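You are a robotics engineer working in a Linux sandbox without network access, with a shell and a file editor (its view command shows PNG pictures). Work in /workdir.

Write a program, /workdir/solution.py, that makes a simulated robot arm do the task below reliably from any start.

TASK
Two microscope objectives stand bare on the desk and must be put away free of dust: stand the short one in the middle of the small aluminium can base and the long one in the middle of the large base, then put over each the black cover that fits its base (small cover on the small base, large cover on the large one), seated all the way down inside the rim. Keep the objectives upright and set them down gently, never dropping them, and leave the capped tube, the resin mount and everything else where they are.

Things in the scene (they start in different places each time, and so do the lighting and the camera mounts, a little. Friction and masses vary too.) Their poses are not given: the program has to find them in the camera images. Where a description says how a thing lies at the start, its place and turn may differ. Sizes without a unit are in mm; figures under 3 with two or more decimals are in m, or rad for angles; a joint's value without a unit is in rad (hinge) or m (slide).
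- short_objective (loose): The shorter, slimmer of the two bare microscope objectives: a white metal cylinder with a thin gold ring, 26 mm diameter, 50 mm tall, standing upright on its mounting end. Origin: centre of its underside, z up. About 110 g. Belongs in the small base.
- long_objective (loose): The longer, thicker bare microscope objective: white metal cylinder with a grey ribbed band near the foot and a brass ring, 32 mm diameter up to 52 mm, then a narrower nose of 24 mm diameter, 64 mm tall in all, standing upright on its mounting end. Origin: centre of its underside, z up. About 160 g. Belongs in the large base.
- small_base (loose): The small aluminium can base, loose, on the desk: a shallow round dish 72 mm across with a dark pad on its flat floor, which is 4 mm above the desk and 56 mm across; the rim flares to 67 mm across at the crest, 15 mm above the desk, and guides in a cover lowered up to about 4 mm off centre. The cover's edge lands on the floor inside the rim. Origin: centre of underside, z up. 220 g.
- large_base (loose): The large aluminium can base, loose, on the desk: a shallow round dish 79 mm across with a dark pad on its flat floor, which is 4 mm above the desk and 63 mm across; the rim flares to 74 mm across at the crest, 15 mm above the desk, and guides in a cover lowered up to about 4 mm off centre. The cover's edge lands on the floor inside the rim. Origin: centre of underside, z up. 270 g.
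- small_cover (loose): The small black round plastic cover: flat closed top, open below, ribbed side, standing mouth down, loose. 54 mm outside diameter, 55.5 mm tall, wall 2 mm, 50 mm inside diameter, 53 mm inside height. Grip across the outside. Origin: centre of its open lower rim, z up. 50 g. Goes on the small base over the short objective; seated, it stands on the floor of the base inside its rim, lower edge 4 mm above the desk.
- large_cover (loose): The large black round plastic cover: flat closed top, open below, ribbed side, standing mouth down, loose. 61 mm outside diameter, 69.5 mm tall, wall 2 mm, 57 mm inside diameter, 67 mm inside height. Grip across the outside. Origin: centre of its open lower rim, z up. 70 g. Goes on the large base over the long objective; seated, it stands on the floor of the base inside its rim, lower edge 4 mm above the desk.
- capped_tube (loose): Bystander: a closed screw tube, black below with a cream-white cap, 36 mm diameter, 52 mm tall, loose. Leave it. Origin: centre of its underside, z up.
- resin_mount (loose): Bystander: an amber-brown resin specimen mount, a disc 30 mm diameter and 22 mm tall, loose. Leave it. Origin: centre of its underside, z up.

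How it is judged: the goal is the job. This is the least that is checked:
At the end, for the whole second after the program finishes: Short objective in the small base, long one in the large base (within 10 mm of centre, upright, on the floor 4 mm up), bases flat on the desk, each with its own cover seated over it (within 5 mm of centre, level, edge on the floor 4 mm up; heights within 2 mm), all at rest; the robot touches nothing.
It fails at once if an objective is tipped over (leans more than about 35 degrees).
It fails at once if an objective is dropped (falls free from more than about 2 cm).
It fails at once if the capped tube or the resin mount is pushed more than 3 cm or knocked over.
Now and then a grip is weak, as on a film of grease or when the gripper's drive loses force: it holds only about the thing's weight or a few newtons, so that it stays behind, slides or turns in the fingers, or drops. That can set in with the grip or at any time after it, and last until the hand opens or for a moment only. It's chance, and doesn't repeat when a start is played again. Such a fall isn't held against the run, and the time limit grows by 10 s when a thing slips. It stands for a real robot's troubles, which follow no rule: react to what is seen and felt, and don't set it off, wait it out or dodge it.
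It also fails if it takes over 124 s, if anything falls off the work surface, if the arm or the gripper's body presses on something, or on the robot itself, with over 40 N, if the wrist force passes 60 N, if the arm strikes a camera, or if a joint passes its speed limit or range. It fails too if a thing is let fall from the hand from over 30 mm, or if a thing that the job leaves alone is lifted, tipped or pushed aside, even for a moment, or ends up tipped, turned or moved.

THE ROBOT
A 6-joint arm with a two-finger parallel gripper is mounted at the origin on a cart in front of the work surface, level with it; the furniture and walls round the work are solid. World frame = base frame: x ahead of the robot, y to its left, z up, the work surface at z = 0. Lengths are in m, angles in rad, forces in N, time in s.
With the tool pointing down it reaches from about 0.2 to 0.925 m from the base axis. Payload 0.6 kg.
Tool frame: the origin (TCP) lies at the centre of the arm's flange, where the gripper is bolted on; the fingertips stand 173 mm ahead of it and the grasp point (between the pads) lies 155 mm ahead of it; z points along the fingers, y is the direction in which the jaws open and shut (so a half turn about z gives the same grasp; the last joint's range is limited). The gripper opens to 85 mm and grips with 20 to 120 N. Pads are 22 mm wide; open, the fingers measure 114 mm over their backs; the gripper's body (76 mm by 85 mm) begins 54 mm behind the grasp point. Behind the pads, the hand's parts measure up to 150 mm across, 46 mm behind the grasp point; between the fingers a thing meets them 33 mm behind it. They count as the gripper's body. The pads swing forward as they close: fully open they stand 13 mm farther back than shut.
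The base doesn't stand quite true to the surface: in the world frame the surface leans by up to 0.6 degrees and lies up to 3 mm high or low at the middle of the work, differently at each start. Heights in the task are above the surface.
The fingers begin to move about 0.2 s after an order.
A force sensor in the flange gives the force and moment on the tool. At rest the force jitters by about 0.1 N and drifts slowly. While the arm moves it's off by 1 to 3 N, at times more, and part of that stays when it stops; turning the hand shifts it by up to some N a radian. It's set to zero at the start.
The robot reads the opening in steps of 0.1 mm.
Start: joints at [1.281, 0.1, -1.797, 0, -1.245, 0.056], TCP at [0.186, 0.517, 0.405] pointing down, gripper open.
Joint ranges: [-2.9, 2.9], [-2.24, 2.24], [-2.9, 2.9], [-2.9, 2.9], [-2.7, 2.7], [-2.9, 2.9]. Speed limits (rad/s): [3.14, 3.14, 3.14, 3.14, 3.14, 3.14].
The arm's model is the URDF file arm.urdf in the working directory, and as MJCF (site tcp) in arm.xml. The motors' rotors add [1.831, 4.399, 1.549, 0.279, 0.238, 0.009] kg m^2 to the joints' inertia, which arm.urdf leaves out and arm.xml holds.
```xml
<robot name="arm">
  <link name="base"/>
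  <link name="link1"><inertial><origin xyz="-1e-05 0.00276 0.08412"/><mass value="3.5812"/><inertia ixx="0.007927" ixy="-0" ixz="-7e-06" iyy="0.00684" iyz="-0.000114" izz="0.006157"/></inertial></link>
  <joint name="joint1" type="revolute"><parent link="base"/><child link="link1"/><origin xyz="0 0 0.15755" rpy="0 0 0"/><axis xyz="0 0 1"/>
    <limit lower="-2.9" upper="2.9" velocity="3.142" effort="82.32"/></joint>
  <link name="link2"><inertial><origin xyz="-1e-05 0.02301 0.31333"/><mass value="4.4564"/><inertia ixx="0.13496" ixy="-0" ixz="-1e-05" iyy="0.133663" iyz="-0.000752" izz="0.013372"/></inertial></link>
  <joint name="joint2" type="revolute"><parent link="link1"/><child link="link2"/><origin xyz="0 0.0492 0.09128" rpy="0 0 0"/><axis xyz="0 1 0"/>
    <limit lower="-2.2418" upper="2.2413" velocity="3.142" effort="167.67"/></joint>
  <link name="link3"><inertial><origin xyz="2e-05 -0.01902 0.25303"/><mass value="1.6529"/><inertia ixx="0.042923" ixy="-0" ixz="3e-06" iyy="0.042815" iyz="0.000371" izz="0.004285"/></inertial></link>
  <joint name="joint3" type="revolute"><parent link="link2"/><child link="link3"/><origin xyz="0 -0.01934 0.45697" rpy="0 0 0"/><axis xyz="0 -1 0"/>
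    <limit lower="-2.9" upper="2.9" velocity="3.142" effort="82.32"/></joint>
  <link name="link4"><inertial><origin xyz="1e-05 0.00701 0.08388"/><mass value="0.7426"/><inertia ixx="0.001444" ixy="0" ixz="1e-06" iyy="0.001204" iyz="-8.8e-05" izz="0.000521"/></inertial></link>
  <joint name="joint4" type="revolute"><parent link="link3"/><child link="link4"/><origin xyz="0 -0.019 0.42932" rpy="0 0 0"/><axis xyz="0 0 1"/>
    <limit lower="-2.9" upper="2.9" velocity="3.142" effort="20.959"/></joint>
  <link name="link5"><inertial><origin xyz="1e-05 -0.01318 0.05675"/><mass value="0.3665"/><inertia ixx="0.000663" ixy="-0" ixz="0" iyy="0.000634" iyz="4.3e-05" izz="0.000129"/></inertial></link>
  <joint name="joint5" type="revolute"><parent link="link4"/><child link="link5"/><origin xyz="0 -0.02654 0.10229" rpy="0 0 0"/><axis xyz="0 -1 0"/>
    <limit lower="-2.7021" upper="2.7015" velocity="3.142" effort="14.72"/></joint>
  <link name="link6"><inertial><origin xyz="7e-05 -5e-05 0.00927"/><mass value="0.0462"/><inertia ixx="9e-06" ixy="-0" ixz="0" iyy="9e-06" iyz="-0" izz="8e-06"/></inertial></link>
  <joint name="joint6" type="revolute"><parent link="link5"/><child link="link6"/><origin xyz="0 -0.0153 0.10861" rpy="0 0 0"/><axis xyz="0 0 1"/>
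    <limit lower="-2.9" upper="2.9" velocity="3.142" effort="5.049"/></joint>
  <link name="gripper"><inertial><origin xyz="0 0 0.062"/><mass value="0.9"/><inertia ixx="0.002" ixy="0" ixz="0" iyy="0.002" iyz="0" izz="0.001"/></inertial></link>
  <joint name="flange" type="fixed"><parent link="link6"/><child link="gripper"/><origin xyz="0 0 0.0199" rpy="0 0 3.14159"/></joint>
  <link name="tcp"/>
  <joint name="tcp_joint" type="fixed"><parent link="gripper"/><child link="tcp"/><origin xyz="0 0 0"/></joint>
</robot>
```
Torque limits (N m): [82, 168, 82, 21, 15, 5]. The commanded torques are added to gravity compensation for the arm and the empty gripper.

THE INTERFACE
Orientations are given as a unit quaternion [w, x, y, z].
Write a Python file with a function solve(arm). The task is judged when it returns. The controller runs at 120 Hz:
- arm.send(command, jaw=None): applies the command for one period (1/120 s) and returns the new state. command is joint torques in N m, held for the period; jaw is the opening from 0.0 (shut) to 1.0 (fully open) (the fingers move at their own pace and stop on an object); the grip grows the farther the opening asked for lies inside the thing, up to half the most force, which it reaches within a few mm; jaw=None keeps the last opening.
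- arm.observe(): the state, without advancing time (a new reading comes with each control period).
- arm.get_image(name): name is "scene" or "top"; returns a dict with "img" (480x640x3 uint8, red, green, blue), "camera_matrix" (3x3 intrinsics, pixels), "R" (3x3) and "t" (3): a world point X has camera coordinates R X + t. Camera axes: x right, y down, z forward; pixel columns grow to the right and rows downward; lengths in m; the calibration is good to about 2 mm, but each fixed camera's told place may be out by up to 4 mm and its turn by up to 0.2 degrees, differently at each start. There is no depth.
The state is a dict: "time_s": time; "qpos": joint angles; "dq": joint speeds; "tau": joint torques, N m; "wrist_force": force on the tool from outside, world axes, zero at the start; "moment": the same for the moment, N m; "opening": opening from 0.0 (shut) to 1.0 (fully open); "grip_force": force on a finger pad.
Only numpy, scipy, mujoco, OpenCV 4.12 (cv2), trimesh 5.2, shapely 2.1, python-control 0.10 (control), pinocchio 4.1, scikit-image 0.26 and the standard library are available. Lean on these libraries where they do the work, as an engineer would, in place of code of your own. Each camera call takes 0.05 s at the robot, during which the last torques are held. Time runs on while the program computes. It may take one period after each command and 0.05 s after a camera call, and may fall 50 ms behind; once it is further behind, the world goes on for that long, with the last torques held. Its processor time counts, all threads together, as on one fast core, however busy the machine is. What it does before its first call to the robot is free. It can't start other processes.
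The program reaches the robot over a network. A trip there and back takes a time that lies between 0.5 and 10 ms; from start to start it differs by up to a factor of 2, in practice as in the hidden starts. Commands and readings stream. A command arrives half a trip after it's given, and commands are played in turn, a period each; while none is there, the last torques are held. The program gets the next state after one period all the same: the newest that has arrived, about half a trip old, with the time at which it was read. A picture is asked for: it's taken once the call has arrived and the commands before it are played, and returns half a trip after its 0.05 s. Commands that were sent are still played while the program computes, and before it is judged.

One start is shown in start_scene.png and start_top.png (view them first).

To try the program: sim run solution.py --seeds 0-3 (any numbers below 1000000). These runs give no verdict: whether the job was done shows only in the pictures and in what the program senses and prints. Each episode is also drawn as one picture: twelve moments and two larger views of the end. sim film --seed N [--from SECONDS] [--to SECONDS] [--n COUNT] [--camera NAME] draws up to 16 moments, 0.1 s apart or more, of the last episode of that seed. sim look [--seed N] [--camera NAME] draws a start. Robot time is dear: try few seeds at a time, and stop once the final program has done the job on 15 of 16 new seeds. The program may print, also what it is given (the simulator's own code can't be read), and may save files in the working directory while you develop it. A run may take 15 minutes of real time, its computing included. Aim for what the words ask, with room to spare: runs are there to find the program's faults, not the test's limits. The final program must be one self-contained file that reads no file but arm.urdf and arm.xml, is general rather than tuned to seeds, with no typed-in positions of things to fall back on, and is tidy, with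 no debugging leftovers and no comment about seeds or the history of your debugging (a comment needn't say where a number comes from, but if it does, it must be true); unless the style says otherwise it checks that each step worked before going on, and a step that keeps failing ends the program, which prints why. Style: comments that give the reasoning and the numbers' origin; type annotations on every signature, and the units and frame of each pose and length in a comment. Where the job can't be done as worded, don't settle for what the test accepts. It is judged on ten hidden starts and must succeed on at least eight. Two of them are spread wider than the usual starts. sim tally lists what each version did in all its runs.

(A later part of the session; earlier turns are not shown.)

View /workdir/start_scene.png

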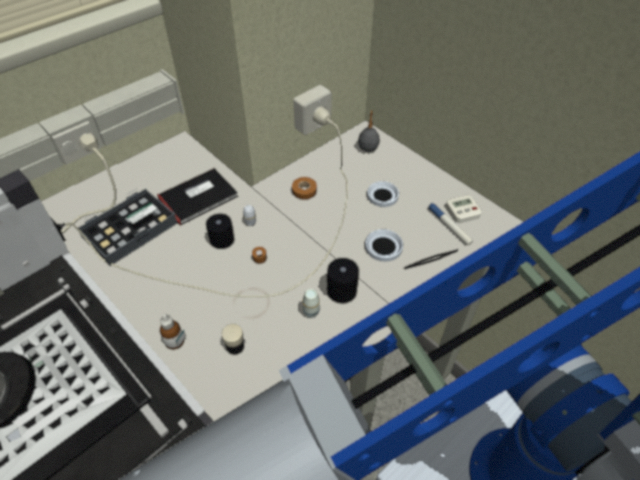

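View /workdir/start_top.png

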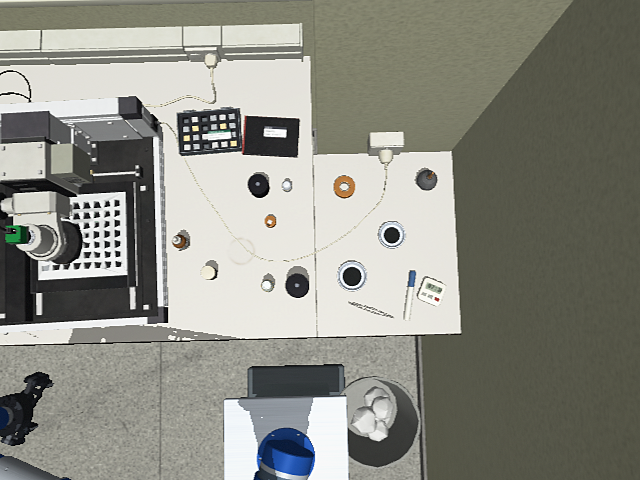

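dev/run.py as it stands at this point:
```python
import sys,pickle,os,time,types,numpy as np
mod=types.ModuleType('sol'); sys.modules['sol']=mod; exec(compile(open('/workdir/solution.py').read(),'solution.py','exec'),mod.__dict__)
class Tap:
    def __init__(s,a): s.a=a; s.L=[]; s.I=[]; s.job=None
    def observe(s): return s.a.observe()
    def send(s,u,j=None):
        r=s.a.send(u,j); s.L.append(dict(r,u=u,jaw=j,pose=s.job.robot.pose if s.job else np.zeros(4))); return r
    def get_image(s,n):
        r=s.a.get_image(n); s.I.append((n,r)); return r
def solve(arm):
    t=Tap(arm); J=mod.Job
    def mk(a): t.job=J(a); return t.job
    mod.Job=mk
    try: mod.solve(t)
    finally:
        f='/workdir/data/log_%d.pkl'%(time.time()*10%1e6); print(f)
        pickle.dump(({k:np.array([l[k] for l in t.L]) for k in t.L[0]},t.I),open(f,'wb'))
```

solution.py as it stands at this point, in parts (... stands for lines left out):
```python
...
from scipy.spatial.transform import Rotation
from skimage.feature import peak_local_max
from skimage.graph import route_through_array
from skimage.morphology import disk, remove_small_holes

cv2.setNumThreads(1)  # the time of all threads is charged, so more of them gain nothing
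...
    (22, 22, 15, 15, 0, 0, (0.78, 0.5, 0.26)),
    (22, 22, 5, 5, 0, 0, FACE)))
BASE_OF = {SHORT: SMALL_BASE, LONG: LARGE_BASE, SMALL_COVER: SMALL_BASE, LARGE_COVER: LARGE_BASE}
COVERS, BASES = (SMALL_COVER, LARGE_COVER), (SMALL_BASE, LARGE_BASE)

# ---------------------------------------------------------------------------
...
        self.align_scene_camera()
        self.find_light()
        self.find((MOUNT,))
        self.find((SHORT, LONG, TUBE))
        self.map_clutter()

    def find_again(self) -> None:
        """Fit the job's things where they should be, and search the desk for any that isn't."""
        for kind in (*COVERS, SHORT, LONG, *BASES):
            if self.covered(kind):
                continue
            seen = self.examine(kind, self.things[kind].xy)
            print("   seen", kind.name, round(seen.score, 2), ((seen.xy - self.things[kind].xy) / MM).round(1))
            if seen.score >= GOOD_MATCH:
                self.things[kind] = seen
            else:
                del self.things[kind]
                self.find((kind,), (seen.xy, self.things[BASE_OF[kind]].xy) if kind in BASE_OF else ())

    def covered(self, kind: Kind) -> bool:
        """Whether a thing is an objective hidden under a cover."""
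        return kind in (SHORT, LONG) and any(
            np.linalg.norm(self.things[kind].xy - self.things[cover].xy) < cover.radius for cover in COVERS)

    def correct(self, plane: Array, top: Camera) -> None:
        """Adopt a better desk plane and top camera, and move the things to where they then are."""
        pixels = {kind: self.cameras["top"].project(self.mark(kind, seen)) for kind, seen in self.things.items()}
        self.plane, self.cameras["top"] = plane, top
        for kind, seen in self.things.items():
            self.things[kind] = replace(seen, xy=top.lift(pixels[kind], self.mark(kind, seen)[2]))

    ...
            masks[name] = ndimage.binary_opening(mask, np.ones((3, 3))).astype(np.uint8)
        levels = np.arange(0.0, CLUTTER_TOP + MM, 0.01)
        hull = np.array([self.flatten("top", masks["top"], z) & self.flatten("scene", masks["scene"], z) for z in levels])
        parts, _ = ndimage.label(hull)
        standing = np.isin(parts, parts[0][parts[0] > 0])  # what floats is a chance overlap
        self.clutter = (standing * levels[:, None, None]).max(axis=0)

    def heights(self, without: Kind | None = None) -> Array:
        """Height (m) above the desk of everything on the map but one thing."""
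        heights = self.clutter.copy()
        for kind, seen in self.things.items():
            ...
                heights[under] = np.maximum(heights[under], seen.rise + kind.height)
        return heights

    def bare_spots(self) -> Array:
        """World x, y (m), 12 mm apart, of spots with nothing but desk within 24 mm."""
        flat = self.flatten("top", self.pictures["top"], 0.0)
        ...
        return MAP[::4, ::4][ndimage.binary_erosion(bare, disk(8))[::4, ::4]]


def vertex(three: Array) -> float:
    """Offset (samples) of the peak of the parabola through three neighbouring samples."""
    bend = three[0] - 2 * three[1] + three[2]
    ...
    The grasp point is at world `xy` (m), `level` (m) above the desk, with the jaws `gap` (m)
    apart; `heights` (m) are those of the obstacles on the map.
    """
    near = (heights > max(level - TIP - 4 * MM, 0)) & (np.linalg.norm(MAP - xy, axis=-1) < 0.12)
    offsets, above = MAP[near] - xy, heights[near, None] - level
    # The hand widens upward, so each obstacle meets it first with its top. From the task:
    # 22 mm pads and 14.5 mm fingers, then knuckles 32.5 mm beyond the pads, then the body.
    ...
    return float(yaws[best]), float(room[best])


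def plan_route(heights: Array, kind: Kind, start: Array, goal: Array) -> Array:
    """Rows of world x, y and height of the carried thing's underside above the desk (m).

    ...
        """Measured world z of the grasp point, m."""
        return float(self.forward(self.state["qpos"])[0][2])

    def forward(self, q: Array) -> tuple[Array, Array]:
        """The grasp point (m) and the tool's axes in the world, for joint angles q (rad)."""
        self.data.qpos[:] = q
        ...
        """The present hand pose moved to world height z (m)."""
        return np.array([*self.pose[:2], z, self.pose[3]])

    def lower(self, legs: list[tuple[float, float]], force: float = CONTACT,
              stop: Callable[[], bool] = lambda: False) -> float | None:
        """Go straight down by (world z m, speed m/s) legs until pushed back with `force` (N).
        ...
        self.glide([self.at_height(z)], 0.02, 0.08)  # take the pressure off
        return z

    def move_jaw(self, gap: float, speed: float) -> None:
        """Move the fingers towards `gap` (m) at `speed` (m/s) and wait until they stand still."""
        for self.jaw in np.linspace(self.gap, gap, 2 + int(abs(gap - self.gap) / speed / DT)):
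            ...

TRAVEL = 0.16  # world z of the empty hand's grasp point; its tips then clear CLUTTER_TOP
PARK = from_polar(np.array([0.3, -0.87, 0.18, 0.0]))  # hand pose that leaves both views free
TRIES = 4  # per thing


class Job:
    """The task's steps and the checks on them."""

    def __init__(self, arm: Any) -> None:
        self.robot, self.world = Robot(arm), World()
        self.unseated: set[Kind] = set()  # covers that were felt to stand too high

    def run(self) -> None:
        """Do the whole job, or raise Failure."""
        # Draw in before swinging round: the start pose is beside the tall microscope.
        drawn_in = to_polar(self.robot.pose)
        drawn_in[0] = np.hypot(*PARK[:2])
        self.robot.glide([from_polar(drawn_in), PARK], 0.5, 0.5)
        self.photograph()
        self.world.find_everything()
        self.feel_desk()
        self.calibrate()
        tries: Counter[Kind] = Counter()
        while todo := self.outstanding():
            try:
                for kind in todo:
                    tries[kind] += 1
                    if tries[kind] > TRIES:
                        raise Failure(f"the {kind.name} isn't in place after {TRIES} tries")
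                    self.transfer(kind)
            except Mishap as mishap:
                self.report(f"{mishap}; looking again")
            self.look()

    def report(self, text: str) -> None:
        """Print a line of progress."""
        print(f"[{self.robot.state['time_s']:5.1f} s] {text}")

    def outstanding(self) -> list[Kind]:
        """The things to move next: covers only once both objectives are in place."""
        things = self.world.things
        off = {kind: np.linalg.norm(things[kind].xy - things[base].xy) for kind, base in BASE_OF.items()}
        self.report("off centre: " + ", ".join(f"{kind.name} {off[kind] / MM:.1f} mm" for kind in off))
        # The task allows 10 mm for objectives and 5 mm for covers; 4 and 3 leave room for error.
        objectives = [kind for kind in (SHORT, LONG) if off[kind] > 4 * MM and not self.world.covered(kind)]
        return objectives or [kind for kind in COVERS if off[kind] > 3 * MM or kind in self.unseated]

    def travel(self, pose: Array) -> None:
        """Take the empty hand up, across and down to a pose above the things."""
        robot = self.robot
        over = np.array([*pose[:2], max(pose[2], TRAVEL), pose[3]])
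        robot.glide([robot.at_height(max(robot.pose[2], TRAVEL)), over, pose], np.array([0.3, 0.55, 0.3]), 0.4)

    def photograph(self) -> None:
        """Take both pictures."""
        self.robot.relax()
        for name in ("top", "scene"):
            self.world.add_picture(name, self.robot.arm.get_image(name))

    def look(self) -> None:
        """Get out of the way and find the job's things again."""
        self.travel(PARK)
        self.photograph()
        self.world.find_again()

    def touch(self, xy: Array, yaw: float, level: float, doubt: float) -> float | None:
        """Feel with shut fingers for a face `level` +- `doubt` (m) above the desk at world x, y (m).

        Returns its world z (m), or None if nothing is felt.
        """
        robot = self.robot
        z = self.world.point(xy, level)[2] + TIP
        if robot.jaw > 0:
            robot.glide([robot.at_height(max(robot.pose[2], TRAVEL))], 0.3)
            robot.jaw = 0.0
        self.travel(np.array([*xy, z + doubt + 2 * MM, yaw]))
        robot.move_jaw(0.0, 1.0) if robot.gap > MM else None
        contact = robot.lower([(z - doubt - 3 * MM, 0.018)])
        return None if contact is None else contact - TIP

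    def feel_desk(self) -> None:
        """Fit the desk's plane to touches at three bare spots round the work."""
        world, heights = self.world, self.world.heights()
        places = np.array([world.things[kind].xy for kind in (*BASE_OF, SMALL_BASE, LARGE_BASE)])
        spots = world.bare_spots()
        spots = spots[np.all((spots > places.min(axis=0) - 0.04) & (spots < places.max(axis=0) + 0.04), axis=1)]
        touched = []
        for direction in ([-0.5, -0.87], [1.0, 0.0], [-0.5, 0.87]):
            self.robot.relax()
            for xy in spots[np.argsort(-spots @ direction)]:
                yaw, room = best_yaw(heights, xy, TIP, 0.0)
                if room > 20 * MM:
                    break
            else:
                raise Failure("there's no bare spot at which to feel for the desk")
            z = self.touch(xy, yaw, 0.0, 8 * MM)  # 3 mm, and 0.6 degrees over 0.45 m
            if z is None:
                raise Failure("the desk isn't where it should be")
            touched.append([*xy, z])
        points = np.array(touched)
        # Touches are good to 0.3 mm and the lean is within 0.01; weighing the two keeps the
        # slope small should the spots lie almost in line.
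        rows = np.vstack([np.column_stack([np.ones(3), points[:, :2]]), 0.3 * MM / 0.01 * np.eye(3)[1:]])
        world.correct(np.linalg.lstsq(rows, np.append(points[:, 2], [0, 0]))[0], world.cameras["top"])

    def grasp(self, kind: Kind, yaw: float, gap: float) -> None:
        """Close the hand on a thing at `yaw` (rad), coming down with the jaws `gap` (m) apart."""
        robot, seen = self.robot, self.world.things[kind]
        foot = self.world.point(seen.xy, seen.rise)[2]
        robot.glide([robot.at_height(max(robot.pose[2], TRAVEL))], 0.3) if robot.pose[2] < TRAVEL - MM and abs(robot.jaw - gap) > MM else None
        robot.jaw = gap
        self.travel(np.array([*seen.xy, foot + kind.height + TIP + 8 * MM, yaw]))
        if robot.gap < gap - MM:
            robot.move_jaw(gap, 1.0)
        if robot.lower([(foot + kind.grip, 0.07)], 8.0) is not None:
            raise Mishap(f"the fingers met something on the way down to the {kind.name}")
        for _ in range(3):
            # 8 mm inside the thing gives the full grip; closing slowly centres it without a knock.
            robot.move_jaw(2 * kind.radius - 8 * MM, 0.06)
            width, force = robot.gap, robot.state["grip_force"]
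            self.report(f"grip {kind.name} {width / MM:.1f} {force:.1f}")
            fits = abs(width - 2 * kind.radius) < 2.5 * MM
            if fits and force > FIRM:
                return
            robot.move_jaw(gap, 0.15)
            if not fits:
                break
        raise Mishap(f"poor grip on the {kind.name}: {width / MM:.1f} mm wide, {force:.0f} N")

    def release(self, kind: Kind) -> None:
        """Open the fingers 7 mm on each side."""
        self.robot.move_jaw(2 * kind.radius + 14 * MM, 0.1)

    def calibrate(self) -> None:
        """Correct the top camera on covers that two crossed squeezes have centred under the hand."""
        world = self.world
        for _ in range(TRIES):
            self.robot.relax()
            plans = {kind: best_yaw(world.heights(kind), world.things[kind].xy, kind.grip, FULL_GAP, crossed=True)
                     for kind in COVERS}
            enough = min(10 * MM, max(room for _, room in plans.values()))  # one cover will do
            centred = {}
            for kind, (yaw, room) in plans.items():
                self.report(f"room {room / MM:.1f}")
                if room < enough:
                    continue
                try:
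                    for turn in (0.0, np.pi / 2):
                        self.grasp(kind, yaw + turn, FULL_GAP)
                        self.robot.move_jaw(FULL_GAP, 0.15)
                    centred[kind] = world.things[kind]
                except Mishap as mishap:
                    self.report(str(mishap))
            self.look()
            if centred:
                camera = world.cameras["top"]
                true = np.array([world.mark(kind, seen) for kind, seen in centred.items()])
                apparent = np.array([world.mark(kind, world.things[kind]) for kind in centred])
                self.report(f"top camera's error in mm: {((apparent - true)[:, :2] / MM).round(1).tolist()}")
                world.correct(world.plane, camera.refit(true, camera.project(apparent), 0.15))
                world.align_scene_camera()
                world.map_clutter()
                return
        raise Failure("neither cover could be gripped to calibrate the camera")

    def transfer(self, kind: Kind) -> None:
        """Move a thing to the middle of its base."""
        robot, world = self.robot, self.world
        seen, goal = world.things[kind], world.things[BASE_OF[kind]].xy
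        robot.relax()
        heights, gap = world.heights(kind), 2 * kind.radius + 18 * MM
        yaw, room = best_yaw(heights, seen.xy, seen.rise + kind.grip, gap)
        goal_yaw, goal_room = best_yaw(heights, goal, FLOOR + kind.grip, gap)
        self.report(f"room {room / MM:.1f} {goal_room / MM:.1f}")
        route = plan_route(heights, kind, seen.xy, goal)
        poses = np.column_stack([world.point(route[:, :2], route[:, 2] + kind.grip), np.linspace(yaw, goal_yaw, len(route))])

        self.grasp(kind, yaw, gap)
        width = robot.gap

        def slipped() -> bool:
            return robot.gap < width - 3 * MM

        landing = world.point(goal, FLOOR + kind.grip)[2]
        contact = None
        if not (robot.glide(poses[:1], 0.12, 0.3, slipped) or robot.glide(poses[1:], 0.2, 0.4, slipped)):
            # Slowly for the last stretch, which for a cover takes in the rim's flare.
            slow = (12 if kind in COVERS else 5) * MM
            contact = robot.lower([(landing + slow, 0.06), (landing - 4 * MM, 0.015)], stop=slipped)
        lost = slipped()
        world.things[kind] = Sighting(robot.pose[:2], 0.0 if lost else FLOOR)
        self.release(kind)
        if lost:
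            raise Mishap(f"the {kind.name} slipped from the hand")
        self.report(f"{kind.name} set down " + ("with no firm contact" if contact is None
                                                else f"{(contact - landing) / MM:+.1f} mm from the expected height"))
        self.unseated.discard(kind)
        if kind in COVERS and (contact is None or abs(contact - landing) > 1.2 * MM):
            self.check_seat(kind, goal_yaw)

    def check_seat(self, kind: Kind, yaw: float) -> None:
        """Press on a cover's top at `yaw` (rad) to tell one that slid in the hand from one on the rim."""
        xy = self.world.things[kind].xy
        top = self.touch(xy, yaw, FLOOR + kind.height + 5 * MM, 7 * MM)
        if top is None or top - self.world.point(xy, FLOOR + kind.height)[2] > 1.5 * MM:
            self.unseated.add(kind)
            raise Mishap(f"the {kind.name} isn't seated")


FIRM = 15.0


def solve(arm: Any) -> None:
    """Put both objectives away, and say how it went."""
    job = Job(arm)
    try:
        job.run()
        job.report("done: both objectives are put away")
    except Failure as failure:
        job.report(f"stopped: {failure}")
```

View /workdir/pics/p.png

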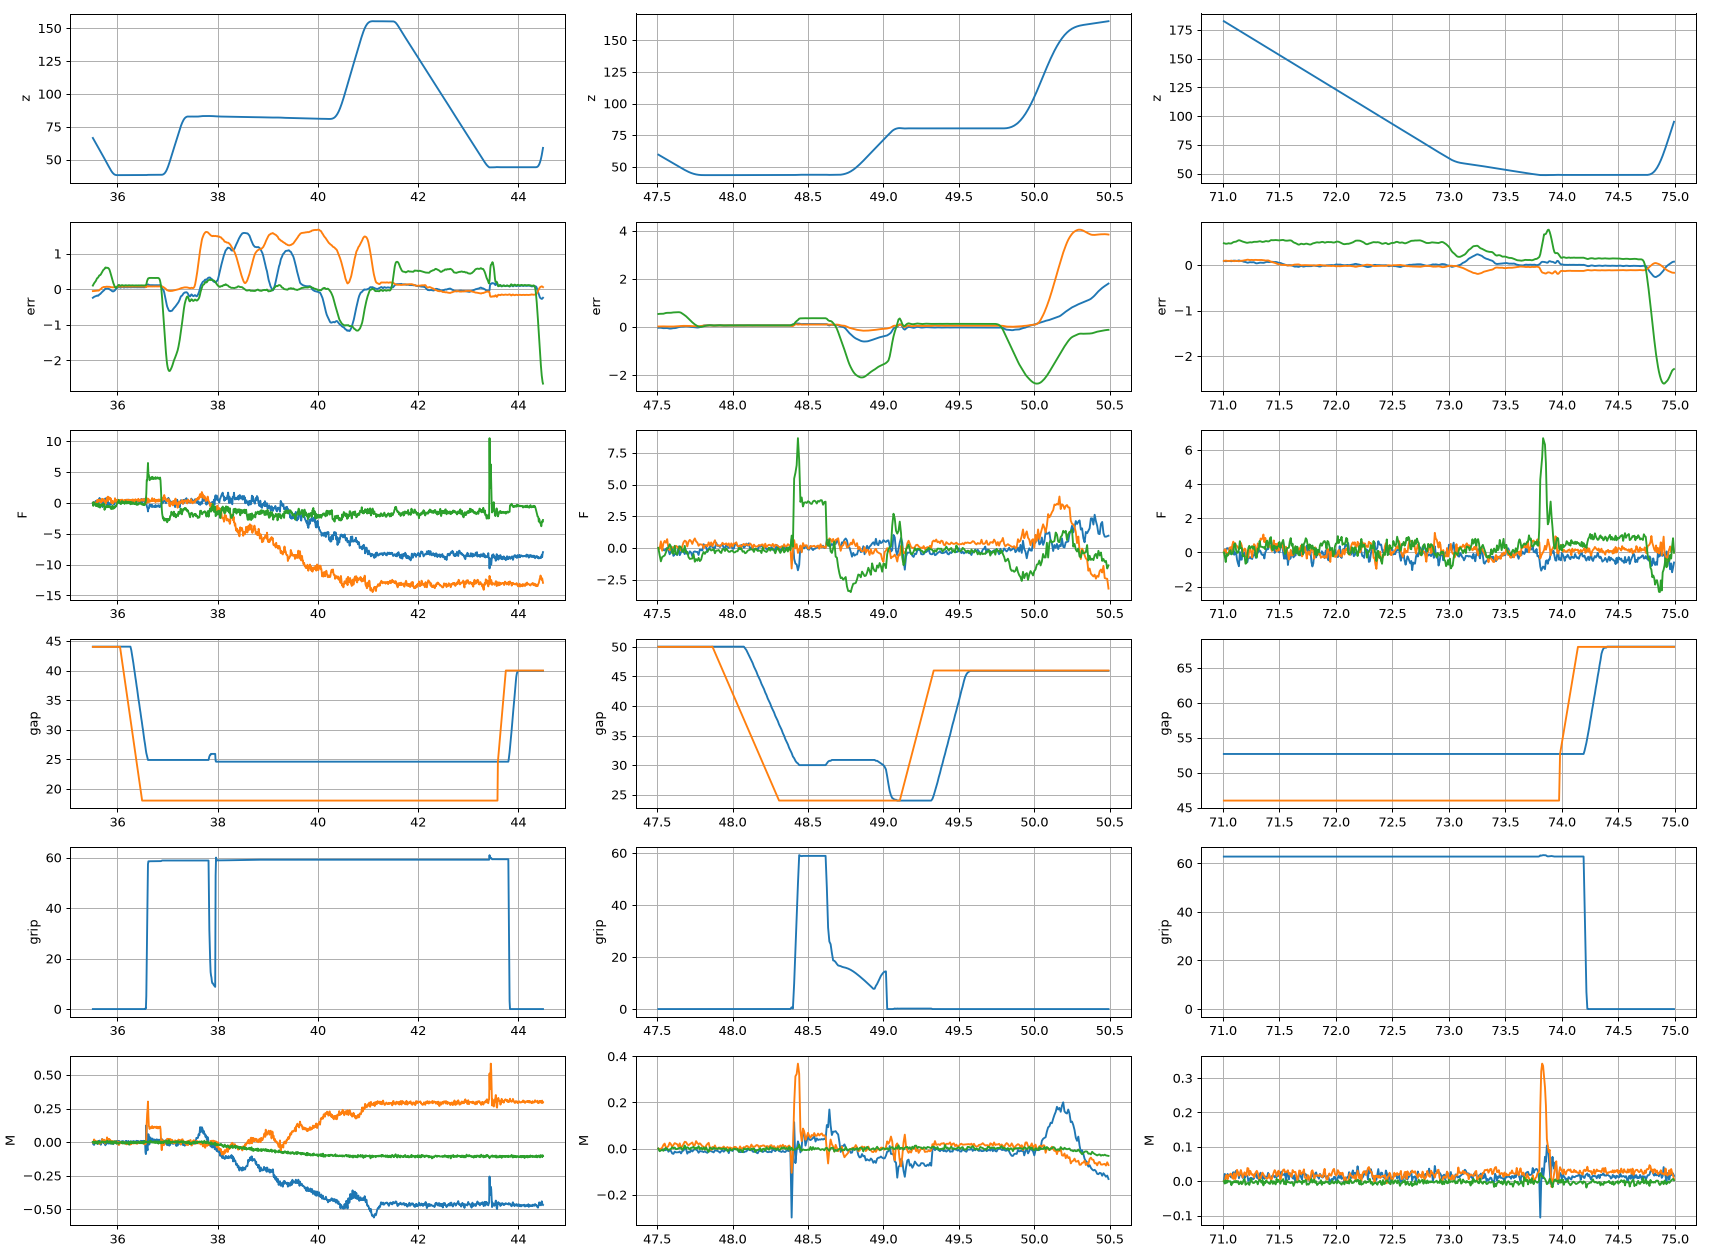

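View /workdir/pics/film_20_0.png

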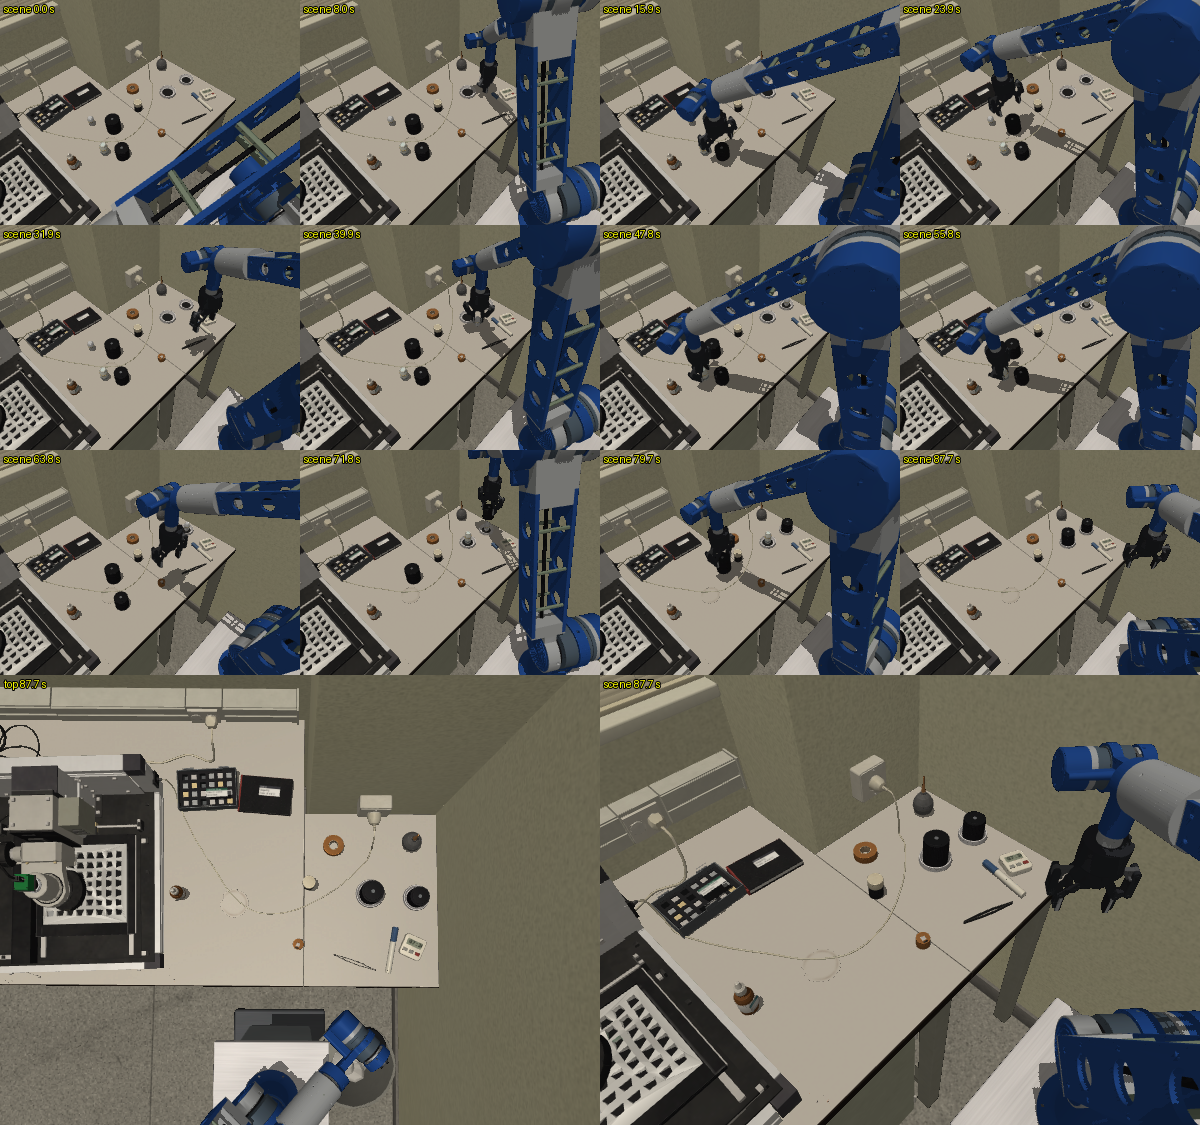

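```bash
cd /workdir; python - <<'E'
s=open('solution.py').read()
def rep(a,b,n=1):
    global s
    assert s.count(a)>=1,a
    s=s.replace(a,b)
def between(a,b,new):
    global s
    i=s.index(a); j=s.index(b,i) if b else len(s); s=s[:i]+new+s[j:]

between("        parts, _ = ndimage.label(hull)","    def heights(",'''        parts, _ = ndimage.label(hull)
        # What floats or overhangs is a chance overlap of the two views.
        standing = np.isin(parts, parts[0][parts[0] > 0]) & hull[:3].any(axis=0)
        self.clutter = (standing * levels[:, None, None]).max(axis=0)

''')
between("    def bare_spots(","def vertex",'''    def bare(self) -> Array:
        """Mask of the map cells with nothing but desk within 24 mm."""
        flat = self.flatten("top", self.pictures["top"], 0.0)
        return ndimage.binary_erosion(np.abs(flat - (1, 0, 0)).max(axis=-1) < 0.15, disk(8))


''')
between("    def find_again(","    def correct(",'''    def find_again(self) -> None:
        """Fit the job's things where they should be, and search the desk for any that isn't."""
        for kind in (*COVERS, *OBJECTIVES, *BASES):
            covered = kind not in COVERS and self.covered(kind)
            if covered and kind in OBJECTIVES:
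                continue
            seen = self.examine(kind, self.things[kind].xy)
            print("   seen", kind.name, round(seen.score, 2), ((seen.xy - self.things[kind].xy) / MM).round(1))
            if seen.score >= GOOD_MATCH:
                self.things[kind] = seen
            elif not covered:  # too little shows of a covered base to call it missing
                del self.things[kind]
                self.find((kind,), (seen.xy, self.things[BASE_OF[kind]].xy) if kind in BASE_OF else ())

    def covered(self, kind: Kind) -> bool:
        """Whether the middle of an objective or a base is under a cover."""
        return any(self.distance(kind, cover) < cover.radius for cover in COVERS)

    def distance(self, one: Kind, other: Kind) -> float:
        """Distance (m) between the axes of two things."""
        return float(np.linalg.norm(self.things[one].xy - self.things[other].xy))

''')
rep("COVERS, BASES = (SMALL_COVER, LARGE_COVER), (SMALL_BASE, LARGE_BASE)","OBJECTIVES, COVERS, BASES = (SHORT, LONG), (SMALL_COVER, LARGE_COVER), (SMALL_BASE, LARGE_BASE)")
rep("self.find((SHORT, LONG, TUBE))","self.find((*OBJECTIVES, TUBE))")
rep("import disk, remove","import convex_hull_image, disk, remove")
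rep('''    near = (heights > max(level - TIP - 4 * MM, 0)) & (np.linalg.norm(MAP - xy, axis=-1) < 0.12)
''','''    apart = np.linalg.norm(MAP - xy, axis=-1)
    # What stands right at xy is an objective, which the cover in the hand goes over.
    near = (heights > max(level - TIP - 4 * MM, 0)) & (apart > 25 * MM) & (apart < 0.12)
''')
between("def plan_route(","# ------",'''def free_spot(world: World, preference: Array, level: float, gap: float) -> tuple[Array, float]:
    """World x, y (m) of a bare spot where the hand fits both ways, and a yaw (rad) for it.

    `preference` rates the map's cells; `level` and `gap` (m) are as for `clearances`.
    """
    heights = world.heights()
    usable = world.bare() & (ndimage.distance_transform_edt(heights == 0) * CELL > 45 * MM)
    usable &= np.abs(np.linalg.norm(MAP, axis=-1) - 0.57) < 0.22  # well within reach
    every = np.s_[::4, ::4]
    for xy in MAP[every][usable[every]][np.argsort(-preference[every][usable[every]])]:
        yaw, room = best_yaw(heights, xy, level, gap, crossed=True)
        if room > 15 * MM:
            return xy, yaw
    raise Failure("there's no free spot on the desk")


def plan_route(world: World, kind: Kind, goal: Array) -> tuple[Array, Array]:
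    """A route on which to carry a thing to world x, y (m).

    It stays low, over the desk and goes round things rather than over them, so that
    whatever slips from the hand has a short fall onto bare desk. Returns the grasp
    point's world positions (m), and for each whether the thing can be put down there.
    """
    start, millimetres = world.things[kind].xy, np.ceil(world.heights(kind) / MM).astype(np.uint8)

    def tallest_within(radius: float) -> Array:
        return cv2.dilate(millimetres, disk(round(radius / CELL))) * MM

    # The height above the desk at which the thing's underside must pass each cell.
    need = np.maximum.reduce([
        np.full(millimetres.shape, CARRY),
        tallest_within(kind.radius + 12 * MM) + SAG,  # for the thing itself
        tallest_within(kind.radius + 30 * MM) + TIP + 6 * MM - kind.grip,  # for the fingers
        tallest_within(85 * MM) - 30 * MM - kind.grip])  # for the knuckles and the body
    margin = ndimage.distance_transform_edt(millimetres == 0) * CELL - kind.radius
    desk = convex_hull_image(world.bare())
    cost = 1 + 6 * np.clip(1 - margin / (35 * MM), 0, 1) ** 2 + (need - CARRY) / (10 * MM) + 10 * ~desk
    ends = [tuple(np.rint((xy - MAP[0, 0]) / CELL).astype(int)) for xy in (start, goal)]
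    cells = tuple(np.array([ends[0], *route_through_array(cost, *ends)[0]]).T)
    xy = np.vstack([start, MAP[cells][1:-1], goal])
    # Climb at 45 degrees, and 5 cells early because the motion rounds the corners off.
    level = ndimage.maximum_filter1d(need[cells], 11)
    along = np.arange(len(xy)) * CELL
    level = (level - np.abs(along[:, None] - along)).max(axis=1)
    # At an unplanned stop the fingers may open in any direction, and must not meet anything.
    clear = desk & (margin > 6 * MM) & (tallest_within(kind.radius + 28 * MM) < kind.grip - TIP)
    landable = clear[cells]
    landable[[0, -1]] = True
    return world.point(xy, level + kind.grip), landable


''')
between("    def lower(","    def move_jaw(",'''    def lower(self, legs: list[tuple[float, float]], stop: Callable[[], bool] = lambda: False) -> float | None:
        """Go straight down by (world z m, speed m/s) legs until something firm pushes back.

        Returns the grasp point's world z (m) at the contact, or None if there was none.
        A contact counts once it is felt twice at the same height, so that neither a glitch
        of the sensor nor a cover catching on the flare makes us let go in the air.
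        """
        felt = np.inf
        while legs := [leg for leg in legs if leg[0] < self.pose[2]]:
            rest = self.push  # the sensor's zero wanders, so only a change counts
            poses, speeds = [self.at_height(z) for z, _ in legs], np.array([speed for _, speed in legs])
            if not self.glide(poses, speeds, 0.2, lambda: self.push - rest > CONTACT or stop()) or stop():
                break
            before, felt = felt, self.z
            self.glide([self.at_height(felt + 0.3 * MM)], 0.02, 0.08)  # take the pressure off
            self.hold(0.05)
            if before - felt < 0.7 * MM:
                return felt
        return None

''')
between("TRIES = 4","def solve(",'''TRIES = 4  # per thing
FIRM = 30.0  # N on a pad; a sound grip reads about 60 N, a failing one under 20 N


class Job:
    """The task's steps and the checks on them."""

    def __init__(self, arm: Any) -> None:
        self.robot, self.world = Robot(arm), World()
        self.seated: set[Kind] = set()  # covers felt to stand on their base's floor

    def run(self) -> None:
        """Do the whole job, or raise Failure."""
        # Draw in before swinging round: the start pose is beside the tall microscope.
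        drawn_in = to_polar(self.robot.pose)
        drawn_in[0] = np.hypot(*PARK[:2])
        self.robot.glide([from_polar(drawn_in), PARK], 0.5, 0.5)
        self.photograph()
        self.world.find_everything()
        self.feel_desk()
        self.calibrate()
        tries: Counter[Kind] = Counter()
        while todo := self.outstanding():
            try:
                for kind in todo:
                    tries[kind] += 1
                    if tries[kind] > TRIES:
                        raise Failure(f"the {kind.name} isn't in place after {TRIES} tries")
                    self.put_away(kind)
            except Mishap as mishap:
                self.report(str(mishap))
            self.look()
        self.report("done; covers off centre by " + " and ".join(
            f"{self.world.distance(kind, BASE_OF[kind]) / MM:.1f} mm" for kind in COVERS))

    def report(self, text: str) -> None:
        """Print a line of progress."""
        print(f"[{self.robot.state['time_s']:5.1f} s] {text}")

    def outstanding(self) -> list[Kind]:
        """The things to deal with next: covers only while the objectives are in place."""
        world = self.world
        off = {kind: world.distance(kind, base) for kind, base in BASE_OF.items()}
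        self.report("off centre: " + ", ".join(f"{kind.name} {off[kind] / MM:.1f} mm" for kind in off))
        # The task allows an objective 10 mm; 4 mm leaves room for the error of seeing it.
        objectives = [kind for kind in OBJECTIVES if off[kind] > 4 * MM and not world.covered(kind)]
        return objectives or [kind for kind in COVERS if kind not in self.seated or off[kind] > 5 * MM]

    def put_away(self, kind: Kind) -> None:
        """Take one thing a step towards its place."""
        base = BASE_OF[kind]
        self.seated.discard(kind)
        if kind in OBJECTIVES or not self.world.covered(base):
            landed_true = self.move(kind, self.world.things[base].xy, FLOOR)
            if landed_true and kind in COVERS:
                self.seated.add(kind)
        elif self.world.distance(kind, base) < 5 * MM and self.press_home(kind):
            self.seated.add(kind)
        else:
            # Off again, so that the next look can check the objective and the base under it.
            self.report(f"the {kind.name} isn't seated")
            self.set_aside(kind)

    def travel(self, pose: Array, gap: float | None = None) -> None:
        """Take the empty hand up, across and down to a pose, setting the jaws' gap (m) aloft."""
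        robot = self.robot
        up = robot.at_height(max(robot.pose[2], TRAVEL))
        if gap is not None and gap != robot.jaw:
            robot.glide([up], 0.3)
            robot.jaw = gap
        robot.glide([up, np.array([*pose[:2], TRAVEL, pose[3]]), pose], np.array([0.3, 0.55, 0.3]), 0.4)
        robot.hold(0.1)
        if abs(robot.gap - robot.jaw) > MM:
            robot.move_jaw(robot.jaw, 1.0)

    def photograph(self) -> None:
        """Take both pictures."""
        self.robot.relax()
        for name in ("top", "scene"):
            self.world.add_picture(name, self.robot.arm.get_image(name))

    def look(self) -> None:
        """Get out of the way and find the job's things again."""
        self.travel(PARK)
        self.photograph()
        self.world.find_again()

    def touch(self, xy: Array, yaw: float, level: float, doubt: float) -> float | None:
        """Feel with shut fingers for a face `level` +- `doubt` (m) above the desk at world x, y (m).

        Returns its world z (m), or None if nothing is felt.
        """
        z = self.world.point(xy, level)[2] + TIP
        self.travel(np.array([*xy, z + doubt + 2 * MM, yaw]), 0.0)
        contact = self.robot.lower([(z - doubt - 3 * MM, 0.02)])
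        return None if contact is None else contact - TIP

    def feel_desk(self) -> None:
        """Fit the desk's plane to touches at three bare spots round the work."""
        places = np.array([self.world.things[kind].xy for kind in (*BASE_OF, *BASES)])
        (near, right), (far, left) = places.min(axis=0), places.max(axis=0)
        spots = [free_spot(self.world, -np.linalg.norm(MAP - corner, axis=-1), TIP, 0.0)
                 for corner in ((near, right), (far, (left + right) / 2), (near, left))]
        rows, levels = [], []
        for xy, yaw in spots:
            z = self.touch(xy, yaw, 0.0, 8 * MM)  # 3 mm, and 0.6 degrees over 0.45 m
            if z is None:
                raise Failure("the desk isn't where it should be")
            rows.append([1.0, *xy])
            levels.append(z)
        # Allowing 0.3 mm for a touch and 0.01 for the slope keeps the latter sensible even
        # if the spots lie almost in line.
        plane = np.linalg.lstsq(np.vstack([rows, 0.3 * MM / 0.01 * np.eye(3)[1:]]), [*levels, 0, 0])[0]
        self.report(f"plane {plane.round(4)} {np.round(rows,2).tolist()}")
        self.world.correct(plane, self.world.cameras["top"])

    def calibrate(self) -> None:
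        """Correct the top camera on covers that two crossed squeezes have centred under the hand."""
        world = self.world
        for attempt in range(TRIES):
            self.robot.relax()
            plans = {kind: best_yaw(world.heights(kind), world.things[kind].xy, kind.grip, FULL_GAP, crossed=True)
                     for kind in COVERS}
            self.report(f"room {[round(r / MM) for _, r in plans.values()]}")
            # The room must take up the error that the camera still has.
            roomy = {kind: yaw for kind, (yaw, room) in plans.items() if room > 8 * MM}
            centred = {}
            for kind, yaw in roomy.items() or [(COVERS[attempt % 2], None)]:
                try:
                    if yaw is None:
                        self.set_aside(kind)
                        yaw = self.robot.pose[3]
                    for turn in (0.0, np.pi / 2):
                        self.grasp(kind, yaw + turn, FULL_GAP)
                        self.robot.move_jaw(FULL_GAP, 0.15)
                    centred[kind] = world.things[kind]
                except Mishap as mishap:
                    self.report(str(mishap))
            self.look()
            if centred:
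                camera = world.cameras["top"]
                true = np.array([world.mark(kind, seen) for kind, seen in centred.items()])
                apparent = np.array([world.mark(kind, world.things[kind]) for kind in centred])
                self.report(f"the top camera was out by {((apparent - true)[:, :2] / MM).round(1).tolist()} mm")
                world.correct(world.plane, camera.refit(true, camera.project(apparent), 0.15))
                world.align_scene_camera()
                world.map_clutter()
                return
        raise Failure("neither cover could be gripped to calibrate the camera")

    def grasp(self, kind: Kind, yaw: float, gap: float) -> None:
        """Close the hand on a thing at `yaw` (rad), coming down with the jaws `gap` (m) apart."""
        robot, seen = self.robot, self.world.things[kind]
        foot = self.world.point(seen.xy, seen.rise)[2]
        self.travel(np.array([*seen.xy, foot + kind.height + TIP + 6 * MM, yaw]), gap)
        if robot.lower([(foot + kind.grip, 0.07)]) is not None:
            raise Mishap(f"the hand met something on the way down to the {kind.name}")
        for _ in range(3):
            # 8 mm inside the thing gives the full grip; closing slowly centres it without a knock.
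            robot.move_jaw(2 * kind.radius - 8 * MM, 0.06)
            width, force = robot.gap, robot.state["grip_force"]
            fits = -3.5 * MM < width - 2 * kind.radius < 2 * MM  # a sound grip reads 1 to 2 mm short
            if fits and force > FIRM:
                return
            self.report(f"poor grip on the {kind.name}: {width / MM:.1f} mm wide, {force:.0f} N")
            robot.move_jaw(gap, 0.15)
            if not fits:
                break
        raise Mishap(f"the {kind.name} couldn't be gripped")

    def move(self, kind: Kind, goal: Array, rise: float, goal_yaw: float | None = None) -> bool:
        """Stand a thing at world x, y (m) on a face `rise` (m) above the desk.

        Returns whether it was felt to land at that height.
        """
        robot, world, seen = self.robot, self.world, self.world.things[kind]
        robot.relax()
        heights, gap = world.heights(kind), min(2 * kind.radius + 20 * MM, FULL_GAP)
        yaw, room = best_yaw(heights, seen.xy, seen.rise + kind.grip, gap)
        goal_room = 0
        if goal_yaw is None:
            goal_yaw, goal_room = best_yaw(heights, goal, rise + kind.grip, gap)
        points, landable = plan_route(world, kind, goal)
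        self.report(f"room {room / MM:.1f} {goal_room / MM:.1f} top {points[:, 2].max() - kind.grip:.3f}")
        route = np.column_stack([points, np.linspace(yaw, goal_yaw, len(points))])
        self.grasp(kind, yaw, gap)
        stop = self.carry(route, landable)
        arrived = stop == len(route) - 1
        rise = rise if arrived else seen.rise if stop == 0 else 0.0
        error = None if robot.empty() else self.land(kind, rise)
        lost = robot.empty()
        world.things[kind] = Sighting(robot.pose[:2], rise)
        robot.move_jaw(2 * kind.radius + 14 * MM, 0.1)
        if lost:
            raise Mishap(f"the {kind.name} slipped from the hand")
        if not arrived:
            raise Mishap(f"the grip on the {kind.name} weakened, so it was put down on the way")
        self.report(f"{kind.name} set down " + ("without firm contact" if error is None else f"{error / MM:+.1f} mm high"))
        return error is not None and abs(error) < 1.5 * MM

    def carry(self, route: Array, landable: Array) -> int:
        """Follow a route of hand poses and return the index at which to put the thing down.

        That is the last, unless the grip fails: then it's the nearest landable one.
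        """
        robot, width = self.robot, self.robot.gap

        def failing() -> bool:
            return robot.state["grip_force"] < FIRM or robot.gap < width - 2.5 * MM

        if robot.glide(route[:1], 0.12, 0.3, failing):
            return 0
        if not robot.glide(route[1:], 0.18, 0.4, failing):
            return len(route) - 1
        here = int(np.linalg.norm(route[:, :2] - robot.pose[:2], axis=1).argmin())
        options = np.flatnonzero(landable)
        stop = int(options[np.abs(options - here).argmin()])
        if stop != here or stop in (0, len(route) - 1):
            robot.glide(route[np.linspace(here, stop, abs(stop - here) + 1).astype(int)], 0.18, 0.2, robot.empty)
        return stop

    def land(self, kind: Kind, rise: float) -> float | None:
        """Lower the held thing onto a face `rise` (m) above the desk.

        Returns by how much (m) higher than expected it was felt to land, None if it wasn't felt.
        """
        robot = self.robot
        expected = self.world.point(robot.pose[:2], rise + kind.grip)[2]
        # Slowly for the last stretch, which for a cover takes in the rim's flare. A weak grip
        # can't push back, so go on only far enough to be sure that the thing is down.
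        slow = (12 if kind in COVERS and rise else 5) * MM
        contact = robot.lower([(expected + slow, 0.07), (expected - 3 * MM, 0.015)], robot.empty)
        return None if contact is None else contact - expected

    def set_aside(self, kind: Kind) -> None:
        """Move a cover to the nearest spot where there's room all round it."""
        self.robot.relax()
        nearness = -np.linalg.norm(MAP - self.world.things[kind].xy, axis=-1)
        xy, yaw = free_spot(self.world, nearness, kind.grip, FULL_GAP)
        self.move(kind, xy, 0.0, yaw)

    def press_home(self, kind: Kind) -> bool:
        """Press on the top of a cover that is over its base; True if it's then all the way down."""
        xy, level = self.world.things[kind].xy, FLOOR + kind.height
        self.robot.relax()
        yaw, _ = best_yaw(self.world.heights(kind), xy, level + TIP, 0.0)
        top = self.touch(xy, yaw, level + 5 * MM, 7 * MM)  # on the rim it would stand 11 mm higher
        if top is None:
            return False
        error = top - self.world.point(xy, level)[2]
        self.report(f"{kind.name} pressed: its top is {error / MM:+.1f} mm high")
        return abs(error) < 1.5 * MM


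''')
rep('''        job.report("done: both objectives are put away")
''','')
rep('''    def forward(self''','''    def empty(self) -> bool:
        """Whether fingers that were holding a thing have closed unopposed to the gap asked for."""
        return self.gap < self.jaw + MM and self.state["grip_force"] < 1.0

    def forward(self''')
open('solution.py','w').write(s)
E
time sim run dev/run.py --seeds 1-4
```

```text
seed 1: ran (76.74 s, 2.63 s of it while the program computed)
  peaks (forces smoothed over 0.04 s; joint_speed as a share of its limit): {'wrist_N': 11.26, 'joint_speed': 0.62}
  printed:
    [ 14.3 s] plane [ 0.0045 -0.008  -0.0006] [[1.0, 0.4, -0.29], [1.0, 0.66, -0.05], [1.0, 0.46, 0.18]]
    [ 14.5 s] room [25, 25]
    [ 23.0 s] poor grip on the small cover: 53.5 mm wide, 1 N
       seen small cover 0.93 [-2.8  5.8]
       seen large cover 0.95 [-1.9  5.6]
       seen short objective 0.9 [-0.1 -0. ]
       seen long objective 0.91 [ 0.1 -0. ]
       seen small base 0.93 [ 0.4 -0.1]
       seen large base 0.92 [ 0.4 -0.4]
    [ 35.0 s] the top camera was out by [[-2.8, 5.8], [-1.9, 5.6]] mm
    [ 35.0 s] off centre: short objective 281.9 mm, long objective 286.0 mm, small cover 349.0 mm, large cover 264.8 mm
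    [ 35.3 s] room 25.0 25.0 top 0.046
    [ 44.0 s] short objective set down +0.3 mm high
    [ 44.1 s] room 25.0 25.0 top 0.045
    [ 52.4 s] long objective set down +0.4 mm high
       seen small cover 0.93 [-0.1 -0.1]
       seen large cover 0.95 [-0.  0.]
       seen short objective 0.94 [ 0.5 -0.4]
       seen long objective 0.95 [-0.  -0.5]
       seen small base 0.92 [ 0.1 -0. ]
       seen large base 0.87 [-0. -0.]
    [ 54.3 s] off centre: short objective 0.6 mm, long objective 0.4 mm, small cover 349.2 mm, large cover 264.9 mm
    [ 54.5 s] room 25.0 25.0 top 0.083
    [ 64.0 s] small cover set down +0.6 mm high
    [ 64.1 s] room 25.0 25.0 top 0.097
    [ 73.5 s] large cover set down +0.7 mm high
       seen small cover 0.93 [-0.9 -0.4]
       seen large cover 0.9 [-0.4  0.4]
       seen small base 0.82 [ 1.4 -0.9]
       seen large base 0.84 [ 2.8 -2.6]
    [ 75.3 s] off centre: short objective 1.1 mm, long objective 3.6 mm, small cover 2.3 mm, large cover 4.4 mm
    [ 75.3 s] done; covers off centre by 2.3 mm and 4.4 mm
    /workdir/data/log_146901.pkl
seed 2: ran (82.27 s, 2.77 s of it while the program computed)
  peaks (forces smoothed over 0.04 s; joint_speed as a share of its limit): {'wrist_N': 8.68, 'joint_speed': 0.62}
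  printed:
    [ 14.4 s] plane [-0.0006  0.0019  0.0068] [[1.0, 0.47, -0.29], [1.0, 0.7, -0.06], [1.0, 0.55, 0.16]]
    [ 14.6 s] room [22, 25]
       seen small cover 0.95 [4.  1.1]
       seen large cover 0.94 [3.8 1.5]
       seen short objective 0.83 [-0.  0.]
       seen long objective 0.85 [-0.1 -0.1]
       seen small base 0.92 [0.1 0.4]
       seen large base 0.93 [0.1 0.4]
    [ 32.9 s] the top camera was out by [[4.0, 1.1], [3.8, 1.5]] mm
    [ 32.9 s] off centre: short objective 552.5 mm, long objective 89.1 mm, small cover 270.4 mm, large cover 157.9 mm
    [ 33.3 s] room 25.0 25.0 top 0.047
    [ 43.3 s] short objective set down -0.3 mm high
    [ 43.4 s] room 25.0 25.0 top 0.046
    [ 50.9 s] long objective set down +0.4 mm high
       seen small cover 0.95 [0.2 0.1]
       seen large cover 0.94 [-0.1  0. ]
       seen short objective 0.92 [0.1 0.6]
       seen long objective 0.91 [-0.3  1. ]
       seen small base 0.83 [0. 0.]
       seen large base 0.82 [ 0.1 -0. ]
    [ 53.1 s] off centre: short objective 0.6 mm, long objective 1.1 mm, small cover 270.5 mm, large cover 158.1 mm
    [ 53.4 s] room 25.0 25.0 top 0.085
    [ 63.1 s] small cover set down +0.5 mm high
    [ 63.3 s] room 25.0 25.0 top 0.097
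    [ 67.5 s] the grip on the large cover weakened, so it was put down on the way
       seen small cover 0.89 [-0.6 -0.2]
       seen large cover 0.94 [0.1 0. ]
       seen long objective 0.91 [-0.   0.3]
       seen small base 0.77 [-0.1  3.4]
       seen large base 0.83 [0. 0.]
    [ 69.5 s] off centre: short objective 2.8 mm, long objective 1.3 mm, small cover 3.6 mm, large cover 158.1 mm
    [ 69.8 s] room 25.0 25.0 top 0.097
    [ 78.6 s] large cover set down +0.5 mm high
       seen small cover 0.87 [-0.2 -0.2]
       seen large cover 0.91 [0.5 0. ]
       seen small base 0.76 [0.  0.2]
       seen large base 0.78 [0.  2.6]
    [ 80.8 s] off centre: short objective 2.9 mm, long objective 1.5 mm, small cover 4.1 mm, large cover 2.7 mm
    [ 80.8 s] done; covers off centre by 4.1 mm and 2.7 mm
    /workdir/data/log_146962.pkl
seed 3: ran (68.79 s, 2.65 s of it while the program computed)
  peaks (forces smoothed over 0.04 s; joint_speed as a share of its limit): {'wrist_N': 9.02, 'joint_speed': 0.61}
  printed:
    [ 14.4 s] plane [-0.0067  0.0093  0.003 ] [[1.0, 0.41, -0.28], [1.0, 0.62, -0.02], [1.0, 0.54, 0.16]]
    [ 14.6 s] room [7, 12]
       seen small cover 0.93 [-0.1 -0.1]
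       seen large cover 0.93 [ 0.7 -4.2]
       seen short objective 0.9 [ 0. -0.]
       seen long objective 0.85 [ 0. -0.]
       seen small base 0.95 [-0.  0.]
       seen large base 0.94 [-0.1  0. ]
    [ 24.7 s] the top camera was out by [[0.7, -4.2]] mm
    [ 24.7 s] off centre: short objective 407.7 mm, long objective 186.0 mm, small cover 368.4 mm, large cover 251.1 mm
    [ 25.0 s] room 14.3 25.0 top 0.043
    [ 34.3 s] short objective set down without firm contact
    [ 34.4 s] room 25.0 25.0 top 0.044
    [ 42.2 s] long objective set down +0.2 mm high
       seen small cover 0.93 [0. 0.]
       seen large cover 0.93 [-0.  0.]
       seen short objective 0.95 [-0.3 -0.2]
       seen long objective 0.94 [-1.  0.]
       seen small base 0.91 [-0.  -0.1]
       seen large base 0.91 [0. 0.]
    [ 44.0 s] off centre: short objective 0.3 mm, long objective 1.0 mm, small cover 368.5 mm, large cover 251.1 mm
    [ 44.2 s] room 25.0 25.0 top 0.081
    [ 48.0 s] poor grip on the small cover: 53.4 mm wide, 2 N
    [ 55.8 s] small cover set down +0.6 mm high
    [ 56.0 s] room 25.0 25.0 top 0.093
    [ 65.7 s] large cover set down +0.6 mm high
       seen small cover 0.91 [-0.4 -0.3]
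       seen large cover 0.88 [0.8 0. ]
       seen small base 0.86 [ 0.3 -0.2]
       seen large base 0.83 [ 0.4 -0.1]
    [ 67.4 s] off centre: short objective 0.7 mm, long objective 1.4 mm, small cover 0.8 mm, large cover 0.4 mm
    [ 67.4 s] done; covers off centre by 0.8 mm and 0.4 mm
    /workdir/data/log_146872.pkl
seed 4: ran (77.52 s, 2.69 s of it while the program computed)
  peaks (forces smoothed over 0.04 s; joint_speed as a share of its limit): {'wrist_N': 8.22, 'joint_speed': 0.62}
  printed:
    [ 14.0 s] plane [ 0.0063 -0.0057 -0.0018] [[1.0, 0.41, -0.29], [1.0, 0.66, -0.02], [1.0, 0.4, 0.2]]
    [ 14.2 s] room [25, 25]
       seen small cover 0.93 [-6.   1.5]
       seen large cover 0.94 [-5.5  1.1]
       seen short objective 0.85 [-0. -0.]
       seen long objective 0.88 [0. 0.]
       seen small base 0.94 [0.1 0. ]
       seen large base 0.94 [0. 0.]
    [ 33.2 s] the top camera was out by [[-6.0, 1.5], [-5.5, 1.1]] mm
    [ 33.2 s] off centre: short objective 340.6 mm, long objective 134.0 mm, small cover 568.9 mm, large cover 315.7 mm
    [ 33.6 s] room 25.0 7.5 top 0.049
    [ 42.0 s] short objective set down -0.8 mm high
    [ 42.2 s] room 25.0 25.0 top 0.048
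    [ 49.9 s] long objective set down +0.3 mm high
       seen small cover 0.94 [ 0. -0.]
       seen large cover 0.94 [ 0.  -0.1]
       seen short objective 0.93 [ 1.9 -0.1]
       seen long objective 0.92 [ 0.6 -0.4]
       seen small base 0.91 [0.  0.1]
       seen large base 0.9 [0. 0.]
    [ 52.4 s] off centre: short objective 1.9 mm, long objective 0.7 mm, small cover 569.1 mm, large cover 315.8 mm
    [ 52.6 s] room 25.0 11.2 top 0.086
    [ 63.6 s] small cover set down +0.7 mm high
    [ 63.8 s] room 25.0 25.0 top 0.099
    [ 73.7 s] large cover set down +0.6 mm high
       seen small cover 0.95 [ 1.5 -0.9]
       seen large cover 0.93 [ 0.5 -1.6]
       seen small base 0.75 [ 0.1 -0.2]
       seen large base 0.73 [-0.4 -0.2]
    [ 76.1 s] off centre: short objective 1.8 mm, long objective 1.0 mm, small cover 1.6 mm, large cover 1.7 mm
    [ 76.1 s] done; covers off centre by 1.6 mm and 1.7 mm
    /workdir/data/log_146924.pkl
seed 1 drawn, picture: /workdir/pics/film_24_1.png
seed 2 drawn, picture: /workdir/pics/film_24_2.png
seed 3 drawn, picture: /workdir/pics/film_24_3.png
seed 4 drawn, picture: /workdir/pics/film_24_4.png
4 run

real	1m22.709s
user	0m0.021s
sys	0m0.008s
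```

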